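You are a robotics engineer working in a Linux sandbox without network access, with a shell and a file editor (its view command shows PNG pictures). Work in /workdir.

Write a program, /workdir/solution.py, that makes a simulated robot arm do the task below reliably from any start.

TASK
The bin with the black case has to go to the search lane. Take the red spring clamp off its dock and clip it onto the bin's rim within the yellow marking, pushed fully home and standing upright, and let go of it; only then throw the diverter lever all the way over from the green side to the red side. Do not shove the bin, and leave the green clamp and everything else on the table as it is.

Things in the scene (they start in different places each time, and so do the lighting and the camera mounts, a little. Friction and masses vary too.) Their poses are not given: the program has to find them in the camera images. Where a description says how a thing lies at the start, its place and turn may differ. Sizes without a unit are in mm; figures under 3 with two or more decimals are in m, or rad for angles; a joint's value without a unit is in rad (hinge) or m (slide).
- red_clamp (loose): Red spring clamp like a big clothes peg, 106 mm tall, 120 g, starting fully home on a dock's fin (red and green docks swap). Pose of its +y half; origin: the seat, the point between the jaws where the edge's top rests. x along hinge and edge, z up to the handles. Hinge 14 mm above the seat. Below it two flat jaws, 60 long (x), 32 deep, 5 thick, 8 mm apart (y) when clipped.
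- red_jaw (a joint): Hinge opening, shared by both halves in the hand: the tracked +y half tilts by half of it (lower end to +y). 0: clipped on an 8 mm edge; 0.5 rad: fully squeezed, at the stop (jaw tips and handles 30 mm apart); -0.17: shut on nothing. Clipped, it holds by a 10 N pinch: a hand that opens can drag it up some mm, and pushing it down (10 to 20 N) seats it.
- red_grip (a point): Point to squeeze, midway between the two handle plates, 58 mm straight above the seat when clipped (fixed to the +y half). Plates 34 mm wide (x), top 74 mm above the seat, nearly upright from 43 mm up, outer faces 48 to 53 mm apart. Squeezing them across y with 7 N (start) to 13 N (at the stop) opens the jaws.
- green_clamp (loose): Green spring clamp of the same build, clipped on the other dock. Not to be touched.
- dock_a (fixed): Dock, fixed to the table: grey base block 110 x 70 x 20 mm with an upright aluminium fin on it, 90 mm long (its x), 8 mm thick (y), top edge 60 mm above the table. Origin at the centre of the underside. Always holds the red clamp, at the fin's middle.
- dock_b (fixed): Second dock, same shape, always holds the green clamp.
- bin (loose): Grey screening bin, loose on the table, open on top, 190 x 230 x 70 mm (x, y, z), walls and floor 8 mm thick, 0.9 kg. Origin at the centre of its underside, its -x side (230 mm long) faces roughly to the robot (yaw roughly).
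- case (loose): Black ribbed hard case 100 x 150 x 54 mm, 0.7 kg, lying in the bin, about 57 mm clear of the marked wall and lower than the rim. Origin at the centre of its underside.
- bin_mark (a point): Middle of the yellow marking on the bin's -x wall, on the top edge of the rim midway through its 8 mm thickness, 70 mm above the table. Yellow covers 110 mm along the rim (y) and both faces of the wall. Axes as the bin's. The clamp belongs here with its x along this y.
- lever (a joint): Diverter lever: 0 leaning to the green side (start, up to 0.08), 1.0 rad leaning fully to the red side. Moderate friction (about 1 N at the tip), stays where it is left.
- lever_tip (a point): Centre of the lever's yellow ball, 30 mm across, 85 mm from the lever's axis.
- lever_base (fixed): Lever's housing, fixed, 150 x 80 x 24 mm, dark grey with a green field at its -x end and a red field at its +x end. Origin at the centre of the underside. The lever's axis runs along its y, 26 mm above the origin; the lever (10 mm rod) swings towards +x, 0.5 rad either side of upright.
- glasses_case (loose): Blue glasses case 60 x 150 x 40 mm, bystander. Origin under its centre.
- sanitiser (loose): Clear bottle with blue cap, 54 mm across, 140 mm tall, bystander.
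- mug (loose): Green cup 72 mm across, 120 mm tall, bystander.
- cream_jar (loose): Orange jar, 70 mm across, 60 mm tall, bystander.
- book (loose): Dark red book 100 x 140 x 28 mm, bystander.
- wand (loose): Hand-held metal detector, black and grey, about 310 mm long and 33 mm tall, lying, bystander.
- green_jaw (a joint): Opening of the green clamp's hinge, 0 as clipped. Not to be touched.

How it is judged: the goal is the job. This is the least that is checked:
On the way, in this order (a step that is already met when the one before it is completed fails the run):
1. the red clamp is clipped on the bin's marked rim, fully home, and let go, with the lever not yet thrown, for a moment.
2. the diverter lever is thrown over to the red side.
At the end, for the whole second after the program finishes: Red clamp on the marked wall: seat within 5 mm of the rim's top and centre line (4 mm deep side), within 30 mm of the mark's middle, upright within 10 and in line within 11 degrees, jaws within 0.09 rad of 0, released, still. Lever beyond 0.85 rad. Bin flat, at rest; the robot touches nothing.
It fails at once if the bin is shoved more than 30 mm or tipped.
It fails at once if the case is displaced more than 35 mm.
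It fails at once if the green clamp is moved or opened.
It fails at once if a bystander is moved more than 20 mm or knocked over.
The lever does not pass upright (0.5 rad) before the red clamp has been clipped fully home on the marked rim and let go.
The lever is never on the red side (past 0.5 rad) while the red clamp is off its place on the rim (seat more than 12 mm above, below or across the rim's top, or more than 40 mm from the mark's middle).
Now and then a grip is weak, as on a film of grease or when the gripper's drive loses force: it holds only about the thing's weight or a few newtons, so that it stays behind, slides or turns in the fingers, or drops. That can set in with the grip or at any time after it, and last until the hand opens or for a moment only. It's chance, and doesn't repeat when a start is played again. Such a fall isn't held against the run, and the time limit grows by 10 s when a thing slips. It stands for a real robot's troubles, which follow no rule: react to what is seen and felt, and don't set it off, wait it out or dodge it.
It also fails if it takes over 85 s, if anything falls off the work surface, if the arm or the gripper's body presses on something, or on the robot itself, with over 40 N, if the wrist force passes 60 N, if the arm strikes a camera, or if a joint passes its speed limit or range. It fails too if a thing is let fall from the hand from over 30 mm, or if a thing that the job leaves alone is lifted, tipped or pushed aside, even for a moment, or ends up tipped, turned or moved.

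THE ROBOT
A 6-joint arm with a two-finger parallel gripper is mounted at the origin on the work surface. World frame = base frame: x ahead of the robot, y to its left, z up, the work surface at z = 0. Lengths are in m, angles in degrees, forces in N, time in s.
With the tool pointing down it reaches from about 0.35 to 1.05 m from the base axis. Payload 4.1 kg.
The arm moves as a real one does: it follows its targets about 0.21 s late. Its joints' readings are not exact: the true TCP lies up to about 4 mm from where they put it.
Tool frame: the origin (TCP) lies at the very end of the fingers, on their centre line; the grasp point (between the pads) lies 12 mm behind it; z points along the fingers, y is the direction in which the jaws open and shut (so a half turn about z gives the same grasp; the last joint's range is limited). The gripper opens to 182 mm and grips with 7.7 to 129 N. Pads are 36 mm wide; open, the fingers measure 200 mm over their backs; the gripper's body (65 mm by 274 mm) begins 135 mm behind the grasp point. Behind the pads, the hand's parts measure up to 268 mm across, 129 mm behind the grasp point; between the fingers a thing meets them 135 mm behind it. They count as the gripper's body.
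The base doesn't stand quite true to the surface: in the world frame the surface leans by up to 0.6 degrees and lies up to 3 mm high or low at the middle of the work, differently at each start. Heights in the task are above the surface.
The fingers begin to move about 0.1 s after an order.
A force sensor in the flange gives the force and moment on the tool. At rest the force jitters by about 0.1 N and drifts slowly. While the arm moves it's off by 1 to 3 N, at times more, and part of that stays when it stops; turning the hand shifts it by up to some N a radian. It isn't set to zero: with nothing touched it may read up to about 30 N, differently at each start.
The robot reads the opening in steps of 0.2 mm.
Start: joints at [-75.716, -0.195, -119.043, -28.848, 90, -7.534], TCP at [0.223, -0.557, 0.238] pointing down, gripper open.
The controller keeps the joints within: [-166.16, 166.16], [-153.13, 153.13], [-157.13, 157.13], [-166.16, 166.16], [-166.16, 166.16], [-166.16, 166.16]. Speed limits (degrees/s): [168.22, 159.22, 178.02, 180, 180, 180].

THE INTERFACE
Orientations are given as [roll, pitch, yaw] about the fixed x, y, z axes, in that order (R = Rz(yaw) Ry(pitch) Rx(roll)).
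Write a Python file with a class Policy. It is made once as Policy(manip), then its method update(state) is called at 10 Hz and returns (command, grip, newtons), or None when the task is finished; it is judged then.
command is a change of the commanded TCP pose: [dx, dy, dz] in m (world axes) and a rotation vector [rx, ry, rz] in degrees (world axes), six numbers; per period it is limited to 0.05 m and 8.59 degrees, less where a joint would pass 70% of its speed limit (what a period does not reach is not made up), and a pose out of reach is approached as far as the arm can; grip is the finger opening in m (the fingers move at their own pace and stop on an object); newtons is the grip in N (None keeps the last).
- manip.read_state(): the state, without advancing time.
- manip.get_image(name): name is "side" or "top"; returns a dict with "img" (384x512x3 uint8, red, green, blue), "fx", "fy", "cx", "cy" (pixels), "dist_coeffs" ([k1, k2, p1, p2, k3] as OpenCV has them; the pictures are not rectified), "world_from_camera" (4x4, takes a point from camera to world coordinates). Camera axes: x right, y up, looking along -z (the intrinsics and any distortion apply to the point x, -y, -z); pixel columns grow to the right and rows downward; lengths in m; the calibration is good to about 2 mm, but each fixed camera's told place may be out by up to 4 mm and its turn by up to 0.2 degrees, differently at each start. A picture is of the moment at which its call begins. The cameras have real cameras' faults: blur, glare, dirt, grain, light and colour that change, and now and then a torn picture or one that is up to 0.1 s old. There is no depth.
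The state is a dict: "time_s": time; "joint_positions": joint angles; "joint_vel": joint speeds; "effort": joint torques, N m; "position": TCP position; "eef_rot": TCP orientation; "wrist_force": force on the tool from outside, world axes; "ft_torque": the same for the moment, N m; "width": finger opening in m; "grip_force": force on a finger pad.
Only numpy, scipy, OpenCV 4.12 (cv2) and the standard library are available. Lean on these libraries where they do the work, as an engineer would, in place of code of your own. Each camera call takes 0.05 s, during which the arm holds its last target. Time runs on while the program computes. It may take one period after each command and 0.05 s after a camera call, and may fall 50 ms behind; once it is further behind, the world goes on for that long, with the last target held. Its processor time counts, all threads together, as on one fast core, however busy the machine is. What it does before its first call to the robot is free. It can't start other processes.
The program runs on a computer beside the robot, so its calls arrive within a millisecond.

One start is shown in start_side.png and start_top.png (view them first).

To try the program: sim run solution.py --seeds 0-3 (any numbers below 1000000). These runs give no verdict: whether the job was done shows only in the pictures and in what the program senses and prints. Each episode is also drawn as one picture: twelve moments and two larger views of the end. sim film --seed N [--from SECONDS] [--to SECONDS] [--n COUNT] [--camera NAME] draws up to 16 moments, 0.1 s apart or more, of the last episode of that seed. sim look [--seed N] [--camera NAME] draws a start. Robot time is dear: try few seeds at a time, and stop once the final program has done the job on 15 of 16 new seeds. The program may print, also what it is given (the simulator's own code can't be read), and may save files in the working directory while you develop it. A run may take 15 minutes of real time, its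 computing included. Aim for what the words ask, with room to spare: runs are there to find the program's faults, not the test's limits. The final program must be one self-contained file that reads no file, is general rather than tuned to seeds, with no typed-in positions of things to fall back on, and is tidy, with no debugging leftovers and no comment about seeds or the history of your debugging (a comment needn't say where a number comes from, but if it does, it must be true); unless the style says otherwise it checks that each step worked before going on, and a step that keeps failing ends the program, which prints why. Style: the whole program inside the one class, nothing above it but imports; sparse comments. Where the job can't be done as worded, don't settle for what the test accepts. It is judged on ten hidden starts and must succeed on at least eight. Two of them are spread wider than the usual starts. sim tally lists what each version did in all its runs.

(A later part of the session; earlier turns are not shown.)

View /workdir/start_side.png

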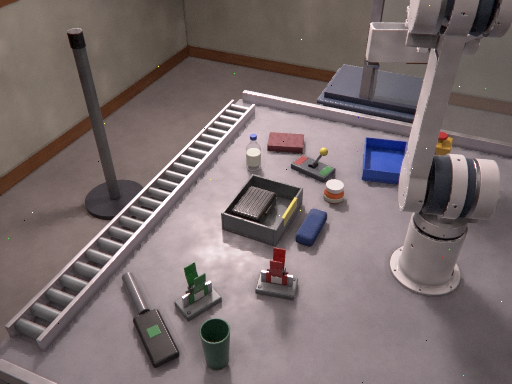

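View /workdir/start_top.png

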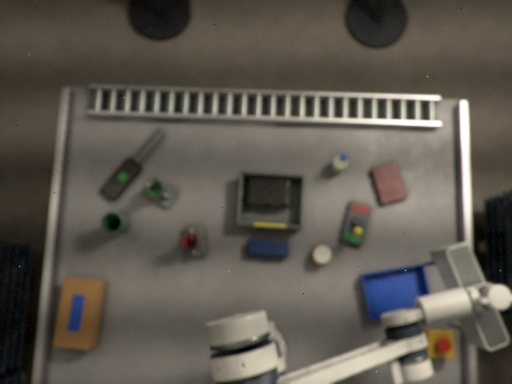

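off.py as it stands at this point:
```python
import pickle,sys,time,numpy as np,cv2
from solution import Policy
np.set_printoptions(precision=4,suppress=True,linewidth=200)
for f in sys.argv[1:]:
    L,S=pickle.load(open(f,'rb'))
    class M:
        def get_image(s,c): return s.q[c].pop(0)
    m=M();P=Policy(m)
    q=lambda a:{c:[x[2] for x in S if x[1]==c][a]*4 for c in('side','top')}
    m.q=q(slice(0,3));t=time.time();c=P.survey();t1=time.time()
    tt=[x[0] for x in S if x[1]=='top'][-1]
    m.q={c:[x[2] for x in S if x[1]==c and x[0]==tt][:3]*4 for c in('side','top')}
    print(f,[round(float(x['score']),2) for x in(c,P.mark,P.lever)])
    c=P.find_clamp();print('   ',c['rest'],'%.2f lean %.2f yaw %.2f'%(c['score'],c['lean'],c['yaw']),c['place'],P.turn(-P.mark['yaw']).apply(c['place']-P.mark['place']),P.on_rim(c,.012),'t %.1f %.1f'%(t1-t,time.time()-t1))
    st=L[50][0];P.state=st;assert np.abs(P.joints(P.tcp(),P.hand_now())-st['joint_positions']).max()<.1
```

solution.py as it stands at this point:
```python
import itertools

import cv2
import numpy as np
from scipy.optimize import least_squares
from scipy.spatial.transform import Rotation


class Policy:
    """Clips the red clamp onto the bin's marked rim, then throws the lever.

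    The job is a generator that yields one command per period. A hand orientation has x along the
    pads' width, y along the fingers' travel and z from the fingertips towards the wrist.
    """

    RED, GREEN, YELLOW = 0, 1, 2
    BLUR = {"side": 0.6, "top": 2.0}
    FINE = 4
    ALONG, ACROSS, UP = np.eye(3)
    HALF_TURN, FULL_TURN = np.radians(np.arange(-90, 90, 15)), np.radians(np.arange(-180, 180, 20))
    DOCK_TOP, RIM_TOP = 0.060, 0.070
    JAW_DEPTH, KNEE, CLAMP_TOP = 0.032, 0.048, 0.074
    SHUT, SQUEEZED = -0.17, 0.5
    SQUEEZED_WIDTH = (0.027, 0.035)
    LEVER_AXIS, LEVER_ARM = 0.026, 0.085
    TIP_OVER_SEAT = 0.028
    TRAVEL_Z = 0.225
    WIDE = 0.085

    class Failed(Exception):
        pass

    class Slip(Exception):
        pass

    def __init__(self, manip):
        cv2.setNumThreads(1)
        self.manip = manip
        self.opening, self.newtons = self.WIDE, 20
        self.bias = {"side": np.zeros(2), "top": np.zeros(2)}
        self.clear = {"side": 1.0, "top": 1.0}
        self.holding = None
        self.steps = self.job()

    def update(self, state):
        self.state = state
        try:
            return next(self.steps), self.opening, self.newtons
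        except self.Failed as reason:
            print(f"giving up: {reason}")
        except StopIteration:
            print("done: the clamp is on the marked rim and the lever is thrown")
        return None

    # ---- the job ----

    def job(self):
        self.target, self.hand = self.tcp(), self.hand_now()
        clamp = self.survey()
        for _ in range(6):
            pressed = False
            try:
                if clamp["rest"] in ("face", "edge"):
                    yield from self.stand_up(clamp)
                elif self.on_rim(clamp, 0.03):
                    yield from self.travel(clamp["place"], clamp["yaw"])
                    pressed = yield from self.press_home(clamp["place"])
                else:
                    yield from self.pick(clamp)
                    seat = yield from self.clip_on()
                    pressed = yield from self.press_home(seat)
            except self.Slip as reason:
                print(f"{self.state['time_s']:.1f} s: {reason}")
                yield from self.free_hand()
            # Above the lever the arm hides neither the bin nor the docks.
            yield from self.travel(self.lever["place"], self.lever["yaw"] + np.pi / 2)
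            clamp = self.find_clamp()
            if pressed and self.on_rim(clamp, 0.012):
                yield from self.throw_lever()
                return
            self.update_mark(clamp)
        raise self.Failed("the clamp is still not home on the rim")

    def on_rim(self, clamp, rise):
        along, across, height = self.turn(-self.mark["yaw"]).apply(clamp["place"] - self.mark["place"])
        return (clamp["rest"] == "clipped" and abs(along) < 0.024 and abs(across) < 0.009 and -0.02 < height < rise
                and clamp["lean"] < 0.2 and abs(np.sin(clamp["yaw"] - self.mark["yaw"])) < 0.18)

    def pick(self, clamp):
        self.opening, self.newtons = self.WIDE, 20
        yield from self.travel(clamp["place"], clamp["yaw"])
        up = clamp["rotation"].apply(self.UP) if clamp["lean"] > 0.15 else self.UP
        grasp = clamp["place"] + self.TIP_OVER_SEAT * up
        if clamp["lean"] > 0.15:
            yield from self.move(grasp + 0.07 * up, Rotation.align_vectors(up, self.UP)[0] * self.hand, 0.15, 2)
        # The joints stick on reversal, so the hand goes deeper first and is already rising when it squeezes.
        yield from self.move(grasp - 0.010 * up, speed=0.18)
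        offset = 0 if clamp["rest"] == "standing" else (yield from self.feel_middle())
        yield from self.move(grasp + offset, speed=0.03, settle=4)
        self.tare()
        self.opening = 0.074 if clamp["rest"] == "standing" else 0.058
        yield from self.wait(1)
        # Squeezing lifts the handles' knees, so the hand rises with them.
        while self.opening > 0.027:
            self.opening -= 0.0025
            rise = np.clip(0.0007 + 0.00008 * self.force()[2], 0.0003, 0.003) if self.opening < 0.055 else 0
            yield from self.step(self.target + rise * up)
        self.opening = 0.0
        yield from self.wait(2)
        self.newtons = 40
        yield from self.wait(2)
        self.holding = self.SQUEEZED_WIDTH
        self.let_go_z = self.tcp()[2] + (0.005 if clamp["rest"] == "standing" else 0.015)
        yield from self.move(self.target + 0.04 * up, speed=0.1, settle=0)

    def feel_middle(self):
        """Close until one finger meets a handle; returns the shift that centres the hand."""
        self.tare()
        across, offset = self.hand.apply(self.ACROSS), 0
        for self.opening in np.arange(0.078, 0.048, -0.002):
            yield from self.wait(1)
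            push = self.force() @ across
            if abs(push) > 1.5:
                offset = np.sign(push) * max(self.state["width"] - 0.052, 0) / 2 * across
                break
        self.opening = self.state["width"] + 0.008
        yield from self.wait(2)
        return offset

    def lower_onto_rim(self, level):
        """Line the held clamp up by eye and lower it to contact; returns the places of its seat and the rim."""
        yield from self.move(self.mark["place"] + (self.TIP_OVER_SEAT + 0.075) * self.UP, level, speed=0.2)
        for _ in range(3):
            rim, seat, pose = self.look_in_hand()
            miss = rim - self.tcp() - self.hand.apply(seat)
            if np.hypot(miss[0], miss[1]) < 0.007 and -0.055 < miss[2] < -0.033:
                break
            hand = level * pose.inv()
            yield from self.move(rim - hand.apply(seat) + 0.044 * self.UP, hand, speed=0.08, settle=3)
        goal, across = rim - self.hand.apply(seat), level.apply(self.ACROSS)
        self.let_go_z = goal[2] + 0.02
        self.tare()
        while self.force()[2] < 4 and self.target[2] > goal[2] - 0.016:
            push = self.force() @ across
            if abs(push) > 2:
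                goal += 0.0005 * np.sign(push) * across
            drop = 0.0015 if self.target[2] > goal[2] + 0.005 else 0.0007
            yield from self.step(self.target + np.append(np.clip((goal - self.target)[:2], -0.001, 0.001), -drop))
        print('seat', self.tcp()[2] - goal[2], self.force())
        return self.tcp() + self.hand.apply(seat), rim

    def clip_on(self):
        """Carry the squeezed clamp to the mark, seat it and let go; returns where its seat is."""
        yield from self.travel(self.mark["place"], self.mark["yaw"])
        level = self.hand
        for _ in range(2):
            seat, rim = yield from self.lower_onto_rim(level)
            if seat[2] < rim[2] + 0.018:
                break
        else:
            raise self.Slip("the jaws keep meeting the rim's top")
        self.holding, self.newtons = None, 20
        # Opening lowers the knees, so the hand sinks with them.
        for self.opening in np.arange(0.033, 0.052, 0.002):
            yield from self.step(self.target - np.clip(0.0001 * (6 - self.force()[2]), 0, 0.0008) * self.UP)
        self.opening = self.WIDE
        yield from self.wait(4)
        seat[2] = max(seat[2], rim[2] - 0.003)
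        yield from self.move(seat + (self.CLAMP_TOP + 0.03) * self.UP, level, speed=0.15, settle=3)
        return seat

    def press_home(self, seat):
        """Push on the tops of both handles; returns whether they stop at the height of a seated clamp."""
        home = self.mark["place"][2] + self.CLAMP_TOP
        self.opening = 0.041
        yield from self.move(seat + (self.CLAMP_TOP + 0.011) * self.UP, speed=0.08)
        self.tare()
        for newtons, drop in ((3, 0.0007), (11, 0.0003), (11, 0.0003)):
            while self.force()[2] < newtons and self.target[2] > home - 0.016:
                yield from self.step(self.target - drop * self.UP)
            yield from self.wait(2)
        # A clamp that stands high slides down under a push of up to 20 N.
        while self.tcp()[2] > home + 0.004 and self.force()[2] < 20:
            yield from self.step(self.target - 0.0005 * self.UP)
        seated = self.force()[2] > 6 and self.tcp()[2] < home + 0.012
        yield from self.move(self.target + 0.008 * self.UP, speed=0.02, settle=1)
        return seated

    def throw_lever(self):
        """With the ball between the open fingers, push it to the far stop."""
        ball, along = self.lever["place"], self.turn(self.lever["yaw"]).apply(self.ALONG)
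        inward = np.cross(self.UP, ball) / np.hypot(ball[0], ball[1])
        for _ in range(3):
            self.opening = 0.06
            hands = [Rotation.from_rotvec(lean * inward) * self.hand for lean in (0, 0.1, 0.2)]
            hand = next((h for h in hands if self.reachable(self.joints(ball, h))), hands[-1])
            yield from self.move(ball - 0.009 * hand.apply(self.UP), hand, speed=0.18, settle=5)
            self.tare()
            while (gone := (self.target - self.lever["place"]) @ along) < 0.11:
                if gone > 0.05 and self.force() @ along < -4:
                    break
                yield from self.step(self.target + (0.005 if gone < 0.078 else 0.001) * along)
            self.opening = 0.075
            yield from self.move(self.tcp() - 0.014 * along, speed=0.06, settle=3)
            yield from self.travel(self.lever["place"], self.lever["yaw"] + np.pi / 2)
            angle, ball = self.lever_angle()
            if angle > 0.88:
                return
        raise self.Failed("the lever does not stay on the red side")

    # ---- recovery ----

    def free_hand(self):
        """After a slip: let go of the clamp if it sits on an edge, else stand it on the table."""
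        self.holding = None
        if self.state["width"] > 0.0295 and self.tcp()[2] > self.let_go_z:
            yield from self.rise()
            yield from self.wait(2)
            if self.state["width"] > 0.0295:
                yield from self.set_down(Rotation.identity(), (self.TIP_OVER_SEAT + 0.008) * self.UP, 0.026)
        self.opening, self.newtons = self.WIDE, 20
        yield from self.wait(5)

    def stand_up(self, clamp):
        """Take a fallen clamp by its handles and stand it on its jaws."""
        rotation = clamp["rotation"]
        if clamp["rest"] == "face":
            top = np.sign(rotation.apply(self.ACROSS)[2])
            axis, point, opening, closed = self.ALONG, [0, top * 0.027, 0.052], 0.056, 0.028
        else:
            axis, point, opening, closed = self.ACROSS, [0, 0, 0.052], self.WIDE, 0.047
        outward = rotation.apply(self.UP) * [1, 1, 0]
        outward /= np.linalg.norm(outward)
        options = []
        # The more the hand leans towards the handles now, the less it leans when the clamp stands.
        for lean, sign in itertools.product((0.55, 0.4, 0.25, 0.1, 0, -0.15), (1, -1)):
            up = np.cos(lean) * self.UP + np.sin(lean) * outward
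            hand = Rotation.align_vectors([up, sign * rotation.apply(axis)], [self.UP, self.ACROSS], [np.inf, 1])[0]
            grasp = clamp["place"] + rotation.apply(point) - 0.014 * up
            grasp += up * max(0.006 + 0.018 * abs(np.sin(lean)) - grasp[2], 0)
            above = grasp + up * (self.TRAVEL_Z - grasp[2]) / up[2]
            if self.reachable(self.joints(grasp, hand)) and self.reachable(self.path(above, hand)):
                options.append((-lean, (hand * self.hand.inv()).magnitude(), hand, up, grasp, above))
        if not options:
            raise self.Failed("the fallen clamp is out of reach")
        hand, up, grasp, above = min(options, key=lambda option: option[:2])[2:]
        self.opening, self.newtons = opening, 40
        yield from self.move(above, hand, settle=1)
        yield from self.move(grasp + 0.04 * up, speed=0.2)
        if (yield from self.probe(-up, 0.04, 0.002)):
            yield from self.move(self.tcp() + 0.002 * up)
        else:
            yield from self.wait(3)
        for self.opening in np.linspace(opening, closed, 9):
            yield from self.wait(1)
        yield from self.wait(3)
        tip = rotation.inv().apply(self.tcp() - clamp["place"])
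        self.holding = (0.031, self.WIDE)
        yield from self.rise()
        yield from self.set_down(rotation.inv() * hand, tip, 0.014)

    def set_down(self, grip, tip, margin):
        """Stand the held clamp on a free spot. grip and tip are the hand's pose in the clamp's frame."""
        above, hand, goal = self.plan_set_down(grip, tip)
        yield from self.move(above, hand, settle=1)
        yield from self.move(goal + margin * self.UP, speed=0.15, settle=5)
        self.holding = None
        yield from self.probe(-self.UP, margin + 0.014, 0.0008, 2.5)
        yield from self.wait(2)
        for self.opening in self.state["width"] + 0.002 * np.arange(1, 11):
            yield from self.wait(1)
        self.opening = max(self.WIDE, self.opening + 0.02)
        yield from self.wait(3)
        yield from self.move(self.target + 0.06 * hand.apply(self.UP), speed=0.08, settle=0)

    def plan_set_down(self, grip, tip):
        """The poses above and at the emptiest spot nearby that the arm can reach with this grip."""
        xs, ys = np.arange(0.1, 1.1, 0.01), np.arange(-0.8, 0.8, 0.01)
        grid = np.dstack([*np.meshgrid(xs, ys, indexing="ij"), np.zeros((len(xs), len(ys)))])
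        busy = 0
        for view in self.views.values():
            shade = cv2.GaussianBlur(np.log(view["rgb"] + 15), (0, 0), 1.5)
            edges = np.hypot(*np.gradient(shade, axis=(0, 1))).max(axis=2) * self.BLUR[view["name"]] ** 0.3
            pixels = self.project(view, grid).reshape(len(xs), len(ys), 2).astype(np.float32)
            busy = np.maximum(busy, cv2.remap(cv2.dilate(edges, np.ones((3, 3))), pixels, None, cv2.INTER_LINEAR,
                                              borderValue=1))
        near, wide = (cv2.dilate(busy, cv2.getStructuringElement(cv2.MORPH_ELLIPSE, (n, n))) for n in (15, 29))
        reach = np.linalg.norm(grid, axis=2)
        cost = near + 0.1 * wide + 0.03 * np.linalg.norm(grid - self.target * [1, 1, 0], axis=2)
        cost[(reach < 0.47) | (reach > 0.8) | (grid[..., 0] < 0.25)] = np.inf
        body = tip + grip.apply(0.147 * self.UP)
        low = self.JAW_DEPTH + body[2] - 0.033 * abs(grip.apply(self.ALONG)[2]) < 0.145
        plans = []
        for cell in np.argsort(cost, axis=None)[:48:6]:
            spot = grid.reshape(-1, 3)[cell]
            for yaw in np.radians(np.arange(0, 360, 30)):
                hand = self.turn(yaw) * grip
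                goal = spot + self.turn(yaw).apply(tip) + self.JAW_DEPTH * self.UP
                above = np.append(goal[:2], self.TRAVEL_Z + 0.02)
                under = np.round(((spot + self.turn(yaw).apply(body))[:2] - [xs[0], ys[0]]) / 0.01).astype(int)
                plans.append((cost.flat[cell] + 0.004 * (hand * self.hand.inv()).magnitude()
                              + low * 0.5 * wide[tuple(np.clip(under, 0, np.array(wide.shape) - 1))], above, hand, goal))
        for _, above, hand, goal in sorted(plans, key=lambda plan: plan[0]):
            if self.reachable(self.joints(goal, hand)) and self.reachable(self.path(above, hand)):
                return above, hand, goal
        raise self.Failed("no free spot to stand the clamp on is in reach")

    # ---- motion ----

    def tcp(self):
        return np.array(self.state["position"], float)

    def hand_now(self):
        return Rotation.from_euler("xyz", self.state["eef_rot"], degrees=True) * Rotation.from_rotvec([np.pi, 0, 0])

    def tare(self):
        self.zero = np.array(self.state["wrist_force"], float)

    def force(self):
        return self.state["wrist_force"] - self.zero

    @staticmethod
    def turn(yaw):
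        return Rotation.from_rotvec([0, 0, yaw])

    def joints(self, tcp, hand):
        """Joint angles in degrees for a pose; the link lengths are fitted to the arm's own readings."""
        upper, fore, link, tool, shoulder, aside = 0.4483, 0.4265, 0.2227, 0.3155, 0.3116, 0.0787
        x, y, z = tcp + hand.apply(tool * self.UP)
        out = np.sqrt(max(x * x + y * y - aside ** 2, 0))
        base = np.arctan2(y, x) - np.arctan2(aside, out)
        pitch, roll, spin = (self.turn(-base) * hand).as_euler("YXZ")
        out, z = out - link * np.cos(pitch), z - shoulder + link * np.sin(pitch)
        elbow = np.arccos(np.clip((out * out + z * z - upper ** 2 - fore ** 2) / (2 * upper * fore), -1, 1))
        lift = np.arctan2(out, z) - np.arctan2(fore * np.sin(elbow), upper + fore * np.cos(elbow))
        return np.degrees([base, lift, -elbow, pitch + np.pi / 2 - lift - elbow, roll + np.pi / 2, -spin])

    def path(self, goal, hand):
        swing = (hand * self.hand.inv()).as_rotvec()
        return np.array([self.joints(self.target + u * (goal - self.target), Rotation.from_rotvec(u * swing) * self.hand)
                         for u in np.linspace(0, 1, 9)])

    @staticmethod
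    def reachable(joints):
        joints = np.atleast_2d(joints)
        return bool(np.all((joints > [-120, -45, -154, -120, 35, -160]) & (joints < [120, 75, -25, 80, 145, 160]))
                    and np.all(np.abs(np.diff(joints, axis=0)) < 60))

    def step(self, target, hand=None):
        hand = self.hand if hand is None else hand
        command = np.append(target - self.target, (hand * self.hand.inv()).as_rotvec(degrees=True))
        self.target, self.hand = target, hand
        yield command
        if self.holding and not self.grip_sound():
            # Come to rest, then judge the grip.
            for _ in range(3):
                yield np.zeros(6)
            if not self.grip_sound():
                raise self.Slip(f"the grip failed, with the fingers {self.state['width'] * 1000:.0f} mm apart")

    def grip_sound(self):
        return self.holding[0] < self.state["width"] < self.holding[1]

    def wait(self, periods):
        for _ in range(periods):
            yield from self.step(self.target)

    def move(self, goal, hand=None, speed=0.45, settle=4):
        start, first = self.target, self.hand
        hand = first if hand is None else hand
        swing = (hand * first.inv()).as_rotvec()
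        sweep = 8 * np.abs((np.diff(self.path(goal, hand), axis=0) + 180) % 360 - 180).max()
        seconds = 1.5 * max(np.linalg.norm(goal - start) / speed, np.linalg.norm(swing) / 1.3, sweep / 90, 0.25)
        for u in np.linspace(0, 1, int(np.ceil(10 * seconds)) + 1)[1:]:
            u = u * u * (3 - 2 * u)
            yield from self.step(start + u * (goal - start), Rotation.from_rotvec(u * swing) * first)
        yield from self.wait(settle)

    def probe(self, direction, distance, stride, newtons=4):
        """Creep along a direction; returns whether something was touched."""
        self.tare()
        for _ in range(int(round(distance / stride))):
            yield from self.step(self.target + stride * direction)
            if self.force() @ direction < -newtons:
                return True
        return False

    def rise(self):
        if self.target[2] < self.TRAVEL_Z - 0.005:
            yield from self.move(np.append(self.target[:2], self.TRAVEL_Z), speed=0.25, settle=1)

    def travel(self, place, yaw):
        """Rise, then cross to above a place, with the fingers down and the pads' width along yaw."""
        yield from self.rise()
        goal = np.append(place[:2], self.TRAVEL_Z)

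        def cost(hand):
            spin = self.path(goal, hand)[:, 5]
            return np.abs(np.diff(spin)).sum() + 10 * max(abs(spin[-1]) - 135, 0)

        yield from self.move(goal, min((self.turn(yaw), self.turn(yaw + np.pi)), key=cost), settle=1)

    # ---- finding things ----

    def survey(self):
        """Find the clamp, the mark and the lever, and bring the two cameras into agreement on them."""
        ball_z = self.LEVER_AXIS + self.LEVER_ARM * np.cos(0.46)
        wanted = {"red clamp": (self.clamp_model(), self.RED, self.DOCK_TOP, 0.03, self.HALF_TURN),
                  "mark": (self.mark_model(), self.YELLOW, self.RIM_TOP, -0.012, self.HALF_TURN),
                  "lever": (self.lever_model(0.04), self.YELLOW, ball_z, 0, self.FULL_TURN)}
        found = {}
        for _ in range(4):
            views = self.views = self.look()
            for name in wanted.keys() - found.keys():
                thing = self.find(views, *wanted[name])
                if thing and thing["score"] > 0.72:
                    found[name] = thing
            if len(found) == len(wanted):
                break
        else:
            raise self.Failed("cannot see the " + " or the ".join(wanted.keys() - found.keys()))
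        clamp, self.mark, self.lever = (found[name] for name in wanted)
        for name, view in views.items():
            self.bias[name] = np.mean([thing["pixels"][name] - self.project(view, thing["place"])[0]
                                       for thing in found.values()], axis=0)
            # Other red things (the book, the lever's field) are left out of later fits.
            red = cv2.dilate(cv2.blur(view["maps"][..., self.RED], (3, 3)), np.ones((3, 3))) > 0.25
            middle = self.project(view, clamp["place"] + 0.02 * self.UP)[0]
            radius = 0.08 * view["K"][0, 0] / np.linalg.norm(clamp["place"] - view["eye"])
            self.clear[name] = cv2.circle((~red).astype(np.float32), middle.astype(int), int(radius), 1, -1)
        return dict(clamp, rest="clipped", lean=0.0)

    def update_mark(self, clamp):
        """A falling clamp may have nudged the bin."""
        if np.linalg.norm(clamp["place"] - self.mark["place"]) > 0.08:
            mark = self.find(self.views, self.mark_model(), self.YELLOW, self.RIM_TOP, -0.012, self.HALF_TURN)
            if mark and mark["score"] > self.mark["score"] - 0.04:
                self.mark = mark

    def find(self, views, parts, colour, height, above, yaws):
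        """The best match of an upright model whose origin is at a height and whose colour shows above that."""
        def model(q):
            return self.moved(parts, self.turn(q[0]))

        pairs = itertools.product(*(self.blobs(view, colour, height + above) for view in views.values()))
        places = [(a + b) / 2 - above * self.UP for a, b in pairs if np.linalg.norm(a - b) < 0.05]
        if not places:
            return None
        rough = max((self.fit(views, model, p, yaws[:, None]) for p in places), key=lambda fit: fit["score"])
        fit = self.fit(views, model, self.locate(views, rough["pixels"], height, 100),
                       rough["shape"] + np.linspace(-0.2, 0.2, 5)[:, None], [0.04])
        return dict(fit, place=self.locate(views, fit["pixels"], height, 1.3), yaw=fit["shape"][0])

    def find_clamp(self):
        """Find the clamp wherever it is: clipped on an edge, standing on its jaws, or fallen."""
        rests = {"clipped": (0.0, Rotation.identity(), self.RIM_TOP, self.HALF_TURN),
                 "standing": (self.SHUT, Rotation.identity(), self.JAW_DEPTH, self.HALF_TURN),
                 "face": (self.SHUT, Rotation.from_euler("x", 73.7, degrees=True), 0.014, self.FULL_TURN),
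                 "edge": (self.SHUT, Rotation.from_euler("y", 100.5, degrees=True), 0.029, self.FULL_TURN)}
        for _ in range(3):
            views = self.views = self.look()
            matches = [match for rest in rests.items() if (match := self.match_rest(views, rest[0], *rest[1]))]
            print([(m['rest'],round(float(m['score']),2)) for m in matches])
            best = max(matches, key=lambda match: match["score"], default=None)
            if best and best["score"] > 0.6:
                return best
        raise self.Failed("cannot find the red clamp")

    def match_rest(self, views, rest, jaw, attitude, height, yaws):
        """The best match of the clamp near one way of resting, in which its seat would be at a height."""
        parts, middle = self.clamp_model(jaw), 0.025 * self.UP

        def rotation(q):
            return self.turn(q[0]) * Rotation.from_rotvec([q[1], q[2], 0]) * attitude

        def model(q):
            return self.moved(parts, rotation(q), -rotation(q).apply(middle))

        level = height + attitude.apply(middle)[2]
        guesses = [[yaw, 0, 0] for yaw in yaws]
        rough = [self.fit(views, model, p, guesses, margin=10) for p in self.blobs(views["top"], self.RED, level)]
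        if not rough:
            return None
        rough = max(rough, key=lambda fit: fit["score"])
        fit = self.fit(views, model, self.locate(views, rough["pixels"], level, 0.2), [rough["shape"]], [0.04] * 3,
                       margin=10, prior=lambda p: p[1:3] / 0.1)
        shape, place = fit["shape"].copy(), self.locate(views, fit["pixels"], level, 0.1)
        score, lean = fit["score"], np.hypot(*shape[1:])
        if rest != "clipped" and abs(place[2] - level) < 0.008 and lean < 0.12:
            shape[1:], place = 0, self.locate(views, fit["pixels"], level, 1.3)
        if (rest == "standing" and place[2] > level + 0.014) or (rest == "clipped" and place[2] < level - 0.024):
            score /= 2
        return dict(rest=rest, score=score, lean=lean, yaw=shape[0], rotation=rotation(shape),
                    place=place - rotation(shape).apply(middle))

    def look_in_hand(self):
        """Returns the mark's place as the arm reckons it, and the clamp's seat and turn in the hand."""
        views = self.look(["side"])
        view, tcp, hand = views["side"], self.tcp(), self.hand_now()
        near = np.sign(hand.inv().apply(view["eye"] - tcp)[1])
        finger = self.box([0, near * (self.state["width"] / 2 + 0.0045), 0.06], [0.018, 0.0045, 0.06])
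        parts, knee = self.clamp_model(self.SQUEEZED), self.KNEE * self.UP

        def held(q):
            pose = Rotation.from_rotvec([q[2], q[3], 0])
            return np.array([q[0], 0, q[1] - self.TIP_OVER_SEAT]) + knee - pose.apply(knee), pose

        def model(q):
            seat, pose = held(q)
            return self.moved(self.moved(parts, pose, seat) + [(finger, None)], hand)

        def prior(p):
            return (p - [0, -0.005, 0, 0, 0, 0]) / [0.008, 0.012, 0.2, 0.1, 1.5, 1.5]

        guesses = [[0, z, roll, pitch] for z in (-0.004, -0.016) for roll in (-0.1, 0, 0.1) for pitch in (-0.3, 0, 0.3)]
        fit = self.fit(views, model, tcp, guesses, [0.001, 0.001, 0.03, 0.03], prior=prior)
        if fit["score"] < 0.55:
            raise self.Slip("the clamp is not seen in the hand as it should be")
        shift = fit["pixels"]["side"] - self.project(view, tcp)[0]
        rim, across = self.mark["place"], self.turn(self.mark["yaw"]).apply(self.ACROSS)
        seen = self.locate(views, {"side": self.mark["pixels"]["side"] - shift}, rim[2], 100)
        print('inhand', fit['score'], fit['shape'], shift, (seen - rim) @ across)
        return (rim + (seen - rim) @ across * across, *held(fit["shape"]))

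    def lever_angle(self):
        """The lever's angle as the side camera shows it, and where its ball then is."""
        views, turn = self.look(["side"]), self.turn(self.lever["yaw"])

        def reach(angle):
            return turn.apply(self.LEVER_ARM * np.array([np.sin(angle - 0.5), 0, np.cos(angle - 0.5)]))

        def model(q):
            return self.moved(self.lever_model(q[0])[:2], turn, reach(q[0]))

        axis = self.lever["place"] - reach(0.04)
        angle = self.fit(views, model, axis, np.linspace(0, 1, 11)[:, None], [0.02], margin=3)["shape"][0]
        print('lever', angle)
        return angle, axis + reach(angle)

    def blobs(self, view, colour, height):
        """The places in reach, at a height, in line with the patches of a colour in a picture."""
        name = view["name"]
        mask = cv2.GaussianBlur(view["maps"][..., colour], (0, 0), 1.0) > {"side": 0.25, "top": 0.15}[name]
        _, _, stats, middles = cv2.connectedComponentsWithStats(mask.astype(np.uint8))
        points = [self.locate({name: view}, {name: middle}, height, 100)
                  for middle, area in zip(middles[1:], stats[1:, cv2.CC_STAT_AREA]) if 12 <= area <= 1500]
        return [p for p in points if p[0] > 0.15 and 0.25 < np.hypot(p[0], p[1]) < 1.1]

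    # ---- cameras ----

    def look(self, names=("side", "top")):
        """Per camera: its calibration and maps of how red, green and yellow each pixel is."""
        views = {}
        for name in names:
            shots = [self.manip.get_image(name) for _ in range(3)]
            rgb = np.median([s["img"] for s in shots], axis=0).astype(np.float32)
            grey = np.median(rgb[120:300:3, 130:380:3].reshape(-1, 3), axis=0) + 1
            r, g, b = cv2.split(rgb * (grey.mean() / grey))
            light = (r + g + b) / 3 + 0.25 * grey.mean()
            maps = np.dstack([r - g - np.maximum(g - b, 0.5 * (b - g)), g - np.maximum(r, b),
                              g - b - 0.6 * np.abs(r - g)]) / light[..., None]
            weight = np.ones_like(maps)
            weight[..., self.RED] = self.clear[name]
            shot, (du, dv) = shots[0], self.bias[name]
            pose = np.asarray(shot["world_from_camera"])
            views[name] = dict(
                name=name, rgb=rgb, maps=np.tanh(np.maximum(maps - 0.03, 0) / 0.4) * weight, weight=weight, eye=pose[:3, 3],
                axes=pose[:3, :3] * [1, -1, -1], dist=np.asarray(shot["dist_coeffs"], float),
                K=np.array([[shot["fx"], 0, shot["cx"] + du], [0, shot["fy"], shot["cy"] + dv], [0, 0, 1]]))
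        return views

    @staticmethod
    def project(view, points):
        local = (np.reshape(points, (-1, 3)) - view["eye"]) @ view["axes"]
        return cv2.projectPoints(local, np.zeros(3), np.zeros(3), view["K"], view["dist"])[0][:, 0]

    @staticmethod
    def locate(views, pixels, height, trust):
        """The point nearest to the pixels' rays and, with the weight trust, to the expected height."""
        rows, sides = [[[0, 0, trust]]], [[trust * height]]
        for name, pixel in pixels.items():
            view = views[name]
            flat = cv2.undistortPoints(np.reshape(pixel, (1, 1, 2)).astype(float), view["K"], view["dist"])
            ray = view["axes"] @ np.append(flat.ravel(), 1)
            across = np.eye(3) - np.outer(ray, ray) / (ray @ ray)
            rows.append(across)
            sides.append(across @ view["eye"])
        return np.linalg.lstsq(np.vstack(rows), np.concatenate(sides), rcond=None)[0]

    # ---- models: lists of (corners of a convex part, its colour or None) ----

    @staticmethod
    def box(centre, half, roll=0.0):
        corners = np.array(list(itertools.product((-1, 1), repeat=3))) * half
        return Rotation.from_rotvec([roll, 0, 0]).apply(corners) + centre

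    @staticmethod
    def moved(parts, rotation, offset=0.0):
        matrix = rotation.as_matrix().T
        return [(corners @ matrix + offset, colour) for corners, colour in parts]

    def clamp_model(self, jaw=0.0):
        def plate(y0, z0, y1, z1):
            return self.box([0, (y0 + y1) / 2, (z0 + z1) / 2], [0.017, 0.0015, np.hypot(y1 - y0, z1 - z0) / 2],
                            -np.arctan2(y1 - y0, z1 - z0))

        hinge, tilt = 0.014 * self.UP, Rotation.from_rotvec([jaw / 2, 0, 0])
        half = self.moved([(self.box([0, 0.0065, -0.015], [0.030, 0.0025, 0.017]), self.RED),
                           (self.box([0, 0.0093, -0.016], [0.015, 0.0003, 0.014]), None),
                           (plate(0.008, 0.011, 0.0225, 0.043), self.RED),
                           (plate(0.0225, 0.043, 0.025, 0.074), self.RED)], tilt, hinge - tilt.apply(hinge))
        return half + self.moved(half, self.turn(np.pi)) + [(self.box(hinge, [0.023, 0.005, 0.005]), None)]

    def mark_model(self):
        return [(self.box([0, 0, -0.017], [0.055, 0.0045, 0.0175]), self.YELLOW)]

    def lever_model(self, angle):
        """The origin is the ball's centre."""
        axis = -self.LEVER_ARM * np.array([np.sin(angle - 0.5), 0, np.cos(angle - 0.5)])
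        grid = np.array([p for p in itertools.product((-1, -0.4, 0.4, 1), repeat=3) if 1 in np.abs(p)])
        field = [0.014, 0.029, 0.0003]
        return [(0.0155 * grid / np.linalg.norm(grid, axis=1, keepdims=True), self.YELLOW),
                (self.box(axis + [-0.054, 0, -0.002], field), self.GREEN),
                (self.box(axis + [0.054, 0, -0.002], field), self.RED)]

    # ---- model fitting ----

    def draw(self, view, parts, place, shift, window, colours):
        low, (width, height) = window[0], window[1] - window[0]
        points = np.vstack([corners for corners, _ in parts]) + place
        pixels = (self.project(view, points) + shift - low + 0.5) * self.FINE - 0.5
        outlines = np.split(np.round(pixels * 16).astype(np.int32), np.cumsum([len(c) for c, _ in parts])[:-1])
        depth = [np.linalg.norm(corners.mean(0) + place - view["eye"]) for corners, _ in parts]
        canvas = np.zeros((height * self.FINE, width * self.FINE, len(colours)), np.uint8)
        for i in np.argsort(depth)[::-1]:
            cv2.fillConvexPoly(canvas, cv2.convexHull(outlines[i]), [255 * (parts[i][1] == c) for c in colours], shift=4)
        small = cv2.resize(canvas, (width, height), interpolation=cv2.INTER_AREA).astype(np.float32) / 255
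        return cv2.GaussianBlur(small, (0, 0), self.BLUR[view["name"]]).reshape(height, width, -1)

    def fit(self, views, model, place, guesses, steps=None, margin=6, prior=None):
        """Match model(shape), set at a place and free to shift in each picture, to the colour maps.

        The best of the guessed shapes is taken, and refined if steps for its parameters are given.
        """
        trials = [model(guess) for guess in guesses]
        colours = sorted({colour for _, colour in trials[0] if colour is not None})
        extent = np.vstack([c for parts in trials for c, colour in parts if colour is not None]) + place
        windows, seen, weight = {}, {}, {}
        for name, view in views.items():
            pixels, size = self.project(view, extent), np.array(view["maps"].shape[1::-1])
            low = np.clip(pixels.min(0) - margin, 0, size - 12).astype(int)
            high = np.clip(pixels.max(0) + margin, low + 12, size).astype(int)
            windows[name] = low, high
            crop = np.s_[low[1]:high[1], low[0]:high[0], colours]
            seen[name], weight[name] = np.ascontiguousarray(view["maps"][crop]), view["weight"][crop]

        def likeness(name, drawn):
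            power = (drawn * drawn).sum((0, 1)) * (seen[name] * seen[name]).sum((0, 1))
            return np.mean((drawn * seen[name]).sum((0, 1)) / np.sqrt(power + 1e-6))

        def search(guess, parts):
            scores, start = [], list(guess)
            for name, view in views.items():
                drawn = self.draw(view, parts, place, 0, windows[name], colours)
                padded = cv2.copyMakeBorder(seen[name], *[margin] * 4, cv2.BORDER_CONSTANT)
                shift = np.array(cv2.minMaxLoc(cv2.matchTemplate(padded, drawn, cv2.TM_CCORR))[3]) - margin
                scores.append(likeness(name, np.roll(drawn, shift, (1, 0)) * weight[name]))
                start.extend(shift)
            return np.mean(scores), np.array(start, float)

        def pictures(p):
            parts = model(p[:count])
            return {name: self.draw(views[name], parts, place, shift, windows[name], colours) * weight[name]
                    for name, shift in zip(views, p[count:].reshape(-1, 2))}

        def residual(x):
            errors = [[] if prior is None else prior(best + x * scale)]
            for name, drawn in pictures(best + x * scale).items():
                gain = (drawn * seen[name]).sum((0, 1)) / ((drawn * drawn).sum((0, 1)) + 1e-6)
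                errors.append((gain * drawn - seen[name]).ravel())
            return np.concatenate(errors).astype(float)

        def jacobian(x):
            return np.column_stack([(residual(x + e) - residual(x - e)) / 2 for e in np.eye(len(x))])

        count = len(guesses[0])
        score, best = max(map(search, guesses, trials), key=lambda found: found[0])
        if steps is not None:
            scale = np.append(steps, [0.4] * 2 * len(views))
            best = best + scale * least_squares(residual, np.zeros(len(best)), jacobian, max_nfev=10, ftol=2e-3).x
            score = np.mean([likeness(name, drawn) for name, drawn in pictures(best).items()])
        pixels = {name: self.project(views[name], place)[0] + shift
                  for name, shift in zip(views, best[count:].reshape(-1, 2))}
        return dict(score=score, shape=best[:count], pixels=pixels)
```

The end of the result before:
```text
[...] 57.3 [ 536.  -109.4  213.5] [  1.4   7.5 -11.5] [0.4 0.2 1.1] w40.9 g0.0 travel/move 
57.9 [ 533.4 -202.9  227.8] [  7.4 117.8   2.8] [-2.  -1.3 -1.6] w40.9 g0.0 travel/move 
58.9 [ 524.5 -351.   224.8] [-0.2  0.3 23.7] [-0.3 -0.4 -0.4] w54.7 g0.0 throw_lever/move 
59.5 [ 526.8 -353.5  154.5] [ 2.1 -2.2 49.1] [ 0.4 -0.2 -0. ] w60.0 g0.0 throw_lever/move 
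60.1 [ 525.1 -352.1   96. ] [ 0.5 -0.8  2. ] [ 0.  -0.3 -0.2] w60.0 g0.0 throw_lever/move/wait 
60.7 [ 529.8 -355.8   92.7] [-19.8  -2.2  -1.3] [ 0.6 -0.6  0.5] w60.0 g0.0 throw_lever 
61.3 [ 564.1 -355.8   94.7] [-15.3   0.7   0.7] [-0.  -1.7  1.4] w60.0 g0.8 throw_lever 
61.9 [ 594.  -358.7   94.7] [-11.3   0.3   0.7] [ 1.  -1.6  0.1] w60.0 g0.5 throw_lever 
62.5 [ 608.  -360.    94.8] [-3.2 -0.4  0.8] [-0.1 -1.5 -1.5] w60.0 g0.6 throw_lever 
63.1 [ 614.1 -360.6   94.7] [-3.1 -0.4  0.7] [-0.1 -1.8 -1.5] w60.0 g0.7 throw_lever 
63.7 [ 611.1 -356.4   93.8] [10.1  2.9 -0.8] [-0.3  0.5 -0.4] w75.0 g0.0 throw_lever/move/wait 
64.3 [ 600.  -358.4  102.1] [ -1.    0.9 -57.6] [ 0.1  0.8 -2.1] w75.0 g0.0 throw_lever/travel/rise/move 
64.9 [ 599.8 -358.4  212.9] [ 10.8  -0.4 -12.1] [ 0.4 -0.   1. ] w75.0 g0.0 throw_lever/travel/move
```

```bash
cd /workdir; python3 - <<'E'
s=open('solution.py').read()
def R(a,b):
    global s
    assert s.count(a)==1,a
    s=s.replace(a,b)
def B(a,b,new):
    global s
    i=s.index(a);j=s.index(b,i);s=s[:i]+new+s[j:]
B('    def free_hand','    # ---- motion','''    def free_hand(self):
        """After a slip: let go of the clamp if it sits on something, else stand it on the table first."""
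        self.holding = None
        if self.state["width"] > 0.0295 and self.tcp()[2] > self.let_go_z:
            yield from self.rise()
            yield from self.wait(2)
            if self.state["width"] > 0.0295:
                jaw = np.interp(self.state["width"], [0.031, 0.048, 0.063], [self.SQUEEZED, 0.16, self.SHUT])
                yield from self.set_down(jaw, self.GRASP_SEAT, Rotation.identity())
        self.opening, self.newtons = self.WIDE, 20
        yield from self.wait(5)

    def stand_up(self, clamp):
        """Take a fallen clamp by its handles and stand it on its jaws."""
        hand, grasp, above, self.opening = self.plan_pick_up(clamp)
        up, (closed, jaw) = hand.apply(self.UP), (0.028, self.SHUT) if clamp["rest"] == "face" else (0.047, 0.16)
        self.newtons = 40
        yield from self.move(above, hand, settle=1)
        yield from self.move(grasp + 0.04 * up, speed=0.2)
        if (yield from self.probe(-up, 0.04, 0.002, 3)):
            yield from self.move(self.tcp() + 0.002 * up)
        yield from self.wait(2)
        for self.opening in np.linspace(self.opening, closed, 8):
            yield from self.wait(1)
        yield from self.wait(3)
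        seat = hand.inv().apply(clamp["place"] - self.tcp())
        self.holding, self.let_go_z = (0.031, self.WIDE), np.inf
        yield from self.move(self.target + 0.01 * self.UP, speed=0.03, settle=0)
        yield from self.rise()
        yield from self.set_down(jaw, seat, hand.inv() * clamp["rotation"])

    def plan_pick_up(self, clamp):
        """The hand's turn, its places at and above the fallen clamp, and its opening."""
        rotation = clamp["rotation"]
        if clamp["rest"] == "face":
            top = np.sign(rotation.apply(self.ACROSS)[2])
            axis, point, openings = self.ALONG, [0, top * 0.027, 0.052], (0.056, 0.044)
        else:
            axis, point, openings = self.ACROSS, [0, 0, 0.052], (self.WIDE, 0.074)
        axis, outward = rotation.apply(axis), rotation.apply(self.UP) * [1, 1, 0]
        outward /= np.linalg.norm(outward)
        options = []
        # The more the hand leans towards the handles now, the less it leans when the clamp stands.
        for lean, skew, sign, opening in itertools.product((0.55, 0.4, 0.25, 0.1, -0.05, -0.2), (0, 0.12, -0.12, 0.25, -0.25),
                                                           (1, -1), openings):
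            up = np.cos(lean) * self.UP + np.sin(lean) * outward
            hand = Rotation.align_vectors([sign * axis, up], [self.ACROSS, self.UP], [np.inf, 1])[0]
            hand = hand * Rotation.from_rotvec(skew * self.ALONG)
            fingers = hand.apply(list(itertools.product((-0.019, 0, 0.019), np.outer((-1, 1), opening / 2 + np.array(
                [0, 0.005, 0.011])).ravel(), (0, 0.02, 0.04, 0.06))))
            up = hand.apply(self.UP)
            grasp = clamp["place"] + rotation.apply(point) - 0.014 * up
            grasp += up * max(0.006 - grasp[2] - fingers[:, 2].min(), 0)
            cost = (0.2 * self.obstructed(grasp + fingers) - lean + 2 * abs(skew) - 20 * opening
                    + 0.02 * (hand * self.hand.inv()).magnitude())
            options.append((cost, hand, grasp, grasp + up * (self.TRAVEL_Z - grasp[2]) / up[2], opening))
        for _, hand, grasp, above, opening in sorted(options, key=lambda option: option[0]):
            if self.reachable(self.joints(grasp, hand)) and self.reachable(self.path(above, hand)):
                return hand, grasp, above, opening
        raise self.Failed("the fallen clamp is out of reach")

    def obstructed(self, points):
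        """How many of the points lie in the bin's walls, the case or the red clamp's dock."""
        def inside(thing, yaw, centre, half):
            return np.all(np.abs(self.turn(-yaw).apply(points - thing["place"]) - centre) < half, axis=1)

        inward = self.mark["yaw"] + np.pi / 2 * np.sign(self.turn(self.mark["yaw"]).apply(self.ACROSS)[0])
        walls = (inside(self.mark, inward, [0.091, 0, -0.035], [0.095, 0.115, 0.037])
                 & ~inside(self.mark, inward, [0.091, 0, 0], [0.087, 0.107, 0.062]))
        return np.sum(walls | inside(self.mark, inward, [0.111, 0, -0.035], [0.05, 0.075, 0.027])
                      | inside(self.dock, self.dock["yaw"], [0, 0, -0.03], [0.047, 0.006, 0.032])
                      | inside(self.dock, self.dock["yaw"], [0, 0, -0.05], [0.057, 0.037, 0.012]))

    def set_down(self, jaw, seat, pose):
        """Stand the held clamp on a free spot; seat and pose say how it is thought to lie in the hand."""
        spot, upright = self.plan_set_down(seat, pose)

        def placing(height):
            hand = upright * pose.inv()
            return spot + (self.JAW_DEPTH + height) * self.UP - hand.apply(seat), hand

        goal, hand = placing(0.04)
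        yield from self.move(np.append(goal[:2], self.TRAVEL_Z + 0.02), hand, settle=1)
        yield from self.move(goal, speed=0.2)
        score, _, *seen = self.look_in_hand(jaw, seat, pose, 0.15)
        if score > 0.75:
            seat, pose = seen
        yield from self.move(*placing(0.013), speed=0.06)
        self.holding = None
        yield from self.probe(-self.UP, 0.028, 0.0008, 2.5)
        yield from self.wait(1)
        for self.opening in self.state["width"] + 0.002 * np.arange(1, 11):
            yield from self.wait(1)
        self.opening = max(self.WIDE, self.opening + 0.02)
        yield from self.wait(3)
        yield from self.move(self.target + 0.05 * self.hand.apply(self.UP), speed=0.08, settle=0)

    def plan_set_down(self, seat, pose):
        """The emptiest spot nearby, and the clamp's turn on it, that the arm reaches without hiding the clamp."""
        xs, ys = np.arange(0.1, 1.1, 0.01), np.arange(-0.8, 0.8, 0.01)
        grid = np.dstack([*np.meshgrid(xs, ys, indexing="ij"), np.zeros((len(xs), len(ys)))])
        busy = 0
        for view in self.views.values():
            shade = cv2.GaussianBlur(np.log(view["rgb"] + 15), (0, 0), 1.5)
            edges = cv2.dilate(np.hypot(*np.gradient(shade, axis=(0, 1))).max(axis=2), np.ones((3, 3)))
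            pixels = self.project(view, grid).reshape(len(xs), len(ys), 2).astype(np.float32)
            busy = np.maximum(busy, cv2.remap(edges, pixels, None, cv2.INTER_LINEAR, borderValue=1))
        near, wide = (cv2.dilate(busy, cv2.getStructuringElement(cv2.MORPH_ELLIPSE, (n, n))) for n in (15, 29))
        reach = np.linalg.norm(grid, axis=2)
        cost = near + 0.1 * wide + 0.03 * np.linalg.norm(grid - self.target * [1, 1, 0], axis=2)
        cost[(reach < 0.47) | (reach > 0.8) | (grid[..., 0] < 0.25)] = np.inf
        plans = []
        for _ in range(8):
            cell = np.unravel_index(np.argmin(cost), cost.shape)
            spot, to_eye = grid[cell], self.views["side"]["eye"] - grid[cell]
            for yaw in self.FULL_TURN:
                hand = self.turn(yaw) * pose.inv()
                goal, up = spot + self.JAW_DEPTH * self.UP - hand.apply(seat), hand.apply(self.UP)
                # A hand that leans far enough to hang low needs free table under its body and wrist too.
                under = np.round((goal + np.outer((0.15, 0.3), up) - grid[0, 0])[:, :2] / 0.01).astype(int)
                crowding = wide[tuple(np.clip(under, 0, np.array(wide.shape) - 1).T)].max() * (up[2] < 0.62)
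                hiding = max(up @ to_eye / np.linalg.norm(to_eye) - 0.65, 0)
                plans.append((cost[cell] + 0.5 * crowding + 0.3 * hiding + 0.004 * (hand * self.hand.inv()).magnitude(),
                              spot, yaw, goal, hand))
            cost[np.linalg.norm(grid - spot, axis=2) < 0.05] = np.inf
        for _, spot, yaw, goal, hand in sorted(plans, key=lambda plan: plan[0]):
            if self.reachable(self.joints(goal, hand), 8) and self.reachable(
                    self.path(np.append(goal[:2], self.TRAVEL_Z + 0.02), hand)):
                return spot, self.turn(yaw)
        raise self.Failed("no free spot to stand the clamp on is in reach")

''')
B('    def reachable','    def step','''    def reachable(joints, margin=0):
        """Whether joint angles, or a row of them, are in range and keep the wrist above the things on the table."""
        joints = np.atleast_2d(joints)
        low, high = np.array([-120, -45, -156, -125, 20, -162]), np.array([120, 85, -20, 90, 160, 162])
        lift, elbow = np.radians(joints[:, 1:3].T)
        wrist_z = 0.3116 + 0.4483 * np.cos(lift) + 0.4265 * np.cos(lift - elbow)
        return bool(np.all((joints > low + margin) & (joints < high - margin)) and np.all(wrist_z > 0.23)
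                    and np.all(np.abs(np.diff(joints, axis=0)) < 60))

''')
B('    def look_in_hand','    def lever_angle','''    def look_in_hand(self, jaw, seat, pose, twist):
        """Correct the held clamp's seat and turn in the hand by the side camera; twist is its doubt about z.

        Returns the score, how far the picture lies from where the arm's readings put it, the seat and the turn.
        """
        views = self.look(["side"])
        view, tcp, hand = views["side"], self.tcp(), self.hand_now()
        near = np.sign(hand.inv().apply(view["eye"] - tcp)[1])
        finger = self.box([0, near * (self.state["width"] / 2 + 0.0045), 0.06], [0.018, 0.0045, 0.06])
        parts, pivot = self.clamp_model(jaw), self.GRASP_SEAT + self.KNEE * self.UP

        def held(q):
            slip = Rotation.from_rotvec(q[2:5])
            return pivot + slip.apply(seat - pivot) + [q[0], 0, q[1]], slip * pose

        def model(q):
            offset, rotation = held(q)
            return self.moved(self.moved(parts, rotation, offset) + [(finger, None)], hand)

        guesses = [[0, z, roll, pitch, 0] for z in (0, -0.012) for roll in (-0.1, 0, 0.1) for pitch in (-0.3, 0, 0.3)]
        fit = self.fit(views, model, tcp, guesses, [0.001, 0.001, 0.03, 0.03, 0.03],
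                       prior=lambda p: p / [0.008, 0.012, 0.2, 0.1, twist, 1.5, 1.5])
        print('inhand', fit['score'], fit['shape'], fit["pixels"]["side"] - self.project(view, tcp)[0])
        return (fit["score"], fit["pixels"]["side"] - self.project(view, tcp)[0], *held(fit["shape"]))

    def sight_rim(self):
        """Returns the mark's place as the arm reckons it, and the squeezed clamp's seat and turn in the hand."""
        score, shift, seat, pose = self.look_in_hand(self.SQUEEZED, self.GRASP_SEAT, Rotation.identity(), 0.005)
        if score < 0.55:
            raise self.Slip("the clamp does not show in the hand as it should")
        rim, across = self.mark["place"], self.turn(self.mark["yaw"]).apply(self.ACROSS)
        seen = self.locate(self.views, {"side": self.mark["pixels"]["side"] - shift}, rim[2], 100)
        return rim + (seen - rim) @ across * across, seat, pose

''')
R("rim, seat, pose = self.look_in_hand()","rim, seat, pose = self.sight_rim()")
R("    TRAVEL_Z = 0.225\n","    GRASP_SEAT = np.array([0, 0, -0.033])\n    TRAVEL_Z = 0.225\n")
R('''        return dict(clamp, rest="clipped", lean=0.0)''','''        # The biases now stand in the cameras' calibration.
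        self.views, self.dock = self.look(), clamp
        return dict(clamp, rest="clipped", lean=0.0)''')
s=s.replace('''        # The biases now stand in the cameras' calibration.
        self.views, self.dock = self.look(), clamp
''','''        self.dock = clamp
''')
R('''                                       for thing in found.values()], axis=0)
''','''                                       for thing in found.values()], axis=0)
            view["K"][:2, 2] += self.bias[name]
''')
open('solution.py','w').write(s)
d=open('dbg.txt').read()
d=d.replace("print('spot',r[2],r[1].apply([0,0,1]));return r","print('spot',r[0],(r[1]*a[1].inv()).apply([0,0,1]));return r\n    def plan_pick_up(s,c):\n        r=super().plan_pick_up(c);print('pickup',r[0].apply([0,0,1]),r[0].apply([0,1,0]),r[1],r[3]);return r").replace("getattr(s,'nw',0)<8","getattr(s,'nw',0)<3")
open('dbg.txt','w').write(d)
E
sed -i 's/^    st=L\[50\].*/    if c["rest"]=="face":\n        P.state=[l[0] for l in L if l[0]["time_s"]==tt][0];P.target,P.hand=P.tcp(),P.hand_now();t=time.time()\n        try:\n            h,g,a,o=P.plan_pick_up(c);print("  pick",h.apply([0,0,1]),h.apply([0,1,0]),g,o,P.joints(g,h),time.time()-t);P.target,P.hand=a,h;po=h.inv()*c["rotation"];sp,u=P.plan_set_down(h.inv().apply(c["place"]-g),po);print("  spot",sp,(u*po.inv()).apply([0,0,1]),time.time()-t)\n        except P.Failed as e: print(e)/; s/\]\[-1\]$/][3]/' off.py
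export OMP_NUM_THREADS=1 OPENBLAS_NUM_THREADS=1; python3 off.py D/*.pkl
```

```text
D/12.pkl [0.96, 0.95, 0.96]
[('clipped', 0.45), ('standing', 0.91), ('face', 0.92), ('edge', 0.79)]
    face 0.92 lean 0.04 yaw 0.47 [0.5245 0.0747 0.0252] [-0.0356  0.0373 -0.0474] False t 1.0 0.8
  pick [ 0.209  -0.4802  0.8519] [0.8914 0.4517 0.036 ] [0.5399 0.0421 0.0526] 0.044 [ -17.5788   17.9316 -123.4661  -29.3939  113.2476   40.3872] 0.09691119194030762
  spot [ 0.51 -0.17  0.  ] [0.598  0.3452 0.7234] 0.1984243392944336
D/13.pkl [0.96, 0.98, 0.84]
[('clipped', 0.38), ('standing', 0.77), ('face', 0.81), ('edge', 0.79)]
    face 0.81 lean 0.15 yaw 2.83 [0.635  0.1497 0.0529] [ 0.0156 -0.0467 -0.0178] False t 0.5 1.6
  pick [0.1905 0.4881 0.8517] [-0.9534  0.2987  0.042 ] [0.6449 0.1765 0.0873] 0.056 [ 19.3145  30.663  -96.6286 -15.4599  66.5678 -49.387 ] 0.09621429443359375
  spot [ 0.6  -0.15  0.  ] [-0.1896 -0.521   0.8323] 0.18160247802734375
D/14.pkl [0.96, 0.98, 0.9]
[('clipped', 0.35), ('standing', 0.74), ('face', 0.98), ('edge', 0.82)]
    face 0.98 lean 0.02 yaw -1.92 [0.4289 0.0777 0.0139] [-0.0215  0.1601 -0.057 ] False t 0.5 0.8
  pick [ 0.047  -0.0171  0.9988] [ 0.3422  0.9396 -0.    ] [0.3885 0.0925 0.0405] 0.056 [   1.1873    2.3323 -155.0112  -64.6723   91.0355   21.174 ] 0.09778451919555664
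  spot [0.36 0.31 0.  ] [ 0.3327 -0.914   0.2323] 0.1923072338104248
D/15.pkl [0.96, 0.98, 0.97]
[('clipped', 0.34), ('standing', 0.75), ('face', 0.98), ('edge', 0.83)]
    face 0.98 lean 0.01 yaw -2.09 [0.3707 0.1423 0.0139] [ 0.1385  0.1067 -0.0562] False t 0.6 0.9
  pick [ 0.1721 -0.0993  0.9801] [ 0.5    0.866 -0.   ] [0.3316 0.1649 0.0407] 0.056 [   7.9758   -3.0512 -154.3771  -52.2472   97.0216   37.4164] 0.10267114639282227
  spot [0.72 0.14 0.  ] [-0.      0.9964  0.0844] 0.19414258003234863
D/16.pkl [0.95, 0.98, 0.88]
[('clipped', 0.45), ('standing', 0.88), ('face', 0.97), ('edge', 0.84)]
    face 0.97 lean 0.03 yaw 0.87 [0.5543 0.1295 0.014 ] [-0.2396 -0.006  -0.0571] False t 0.5 0.9
  pick [ 0.4009 -0.3354  0.8525] [ 0.6417  0.7669 -0.    ] [0.5812 0.1071 0.0426] 0.056 [  -6.2848   26.6687 -107.9231  -17.5492  106.8289   29.5603] 0.09794306755065918
  spot [0.71 0.17 0.  ] [-0.2297 -0.6311  0.741 ] 0.18793225288391113
D/17.pkl [0.97, 0.98, 0.86]
[('clipped', 0.32), ('standing', 0.69), ('face', 0.97), ('edge', 0.83)]
    face 0.97 lean 0.00 yaw -1.46 [0.3375 0.1624 0.0147] [ 0.0897  0.2993 -0.0573] False t 0.7 1.0
  pick [0.1975 0.0212 0.9801] [-0.1066  0.9943  0.    ] [0.2927 0.1575 0.0415] 0.056 [  13.2187   -8.0074 -155.8053  -46.4243   91.4067    6.9581] 0.1089632511138916
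  spot [0.51 0.1  0.  ] [0.9813 0.173  0.0844] 0.20440912246704102
D/18.pkl [0.96, 0.98, 0.89]
[('clipped', 0.38), ('standing', 0.77), ('face', 0.96), ('edge', 0.85)]
    face 0.96 lean 0.24 yaw 0.07 [0.653  0.248  0.0293] [-0.1872  0.1811 -0.0412] False t 0.5 0.9
  pick [-0.1101 -0.528   0.8421] [0.991  0.0061 0.1334] [0.6571 0.2047 0.0468] 0.056 [  -3.7438   32.5181 -126.0561  -73.688   122.2806   85.1951] 0.09831094741821289
  spot [ 0.74 -0.2   0.  ] [0.4372 0.7073 0.5555] 0.18938684463500977
D/19.pkl [0.95, 0.99, 0.95]
[('clipped', 0.38), ('standing', 0.73), ('face', 0.98), ('edge', 0.84)]
    face 0.98 lean 0.01 yaw -2.04 [0.3562 0.1623 0.0138] [-0.0574  0.1884 -0.0568] False t 0.8 0.9
  pick [ 0.1775 -0.0893  0.9801] [ 0.4493  0.8934 -0.    ] [0.3159 0.1826 0.0406] 0.056 [  11.2805   -3.8435 -155.1071  -52.1855   97.0225   37.4219] 0.10492610931396484
  spot [ 0.45 -0.48  0.  ] [0.8629 0.4982 0.0844] 0.22072482109069824
```

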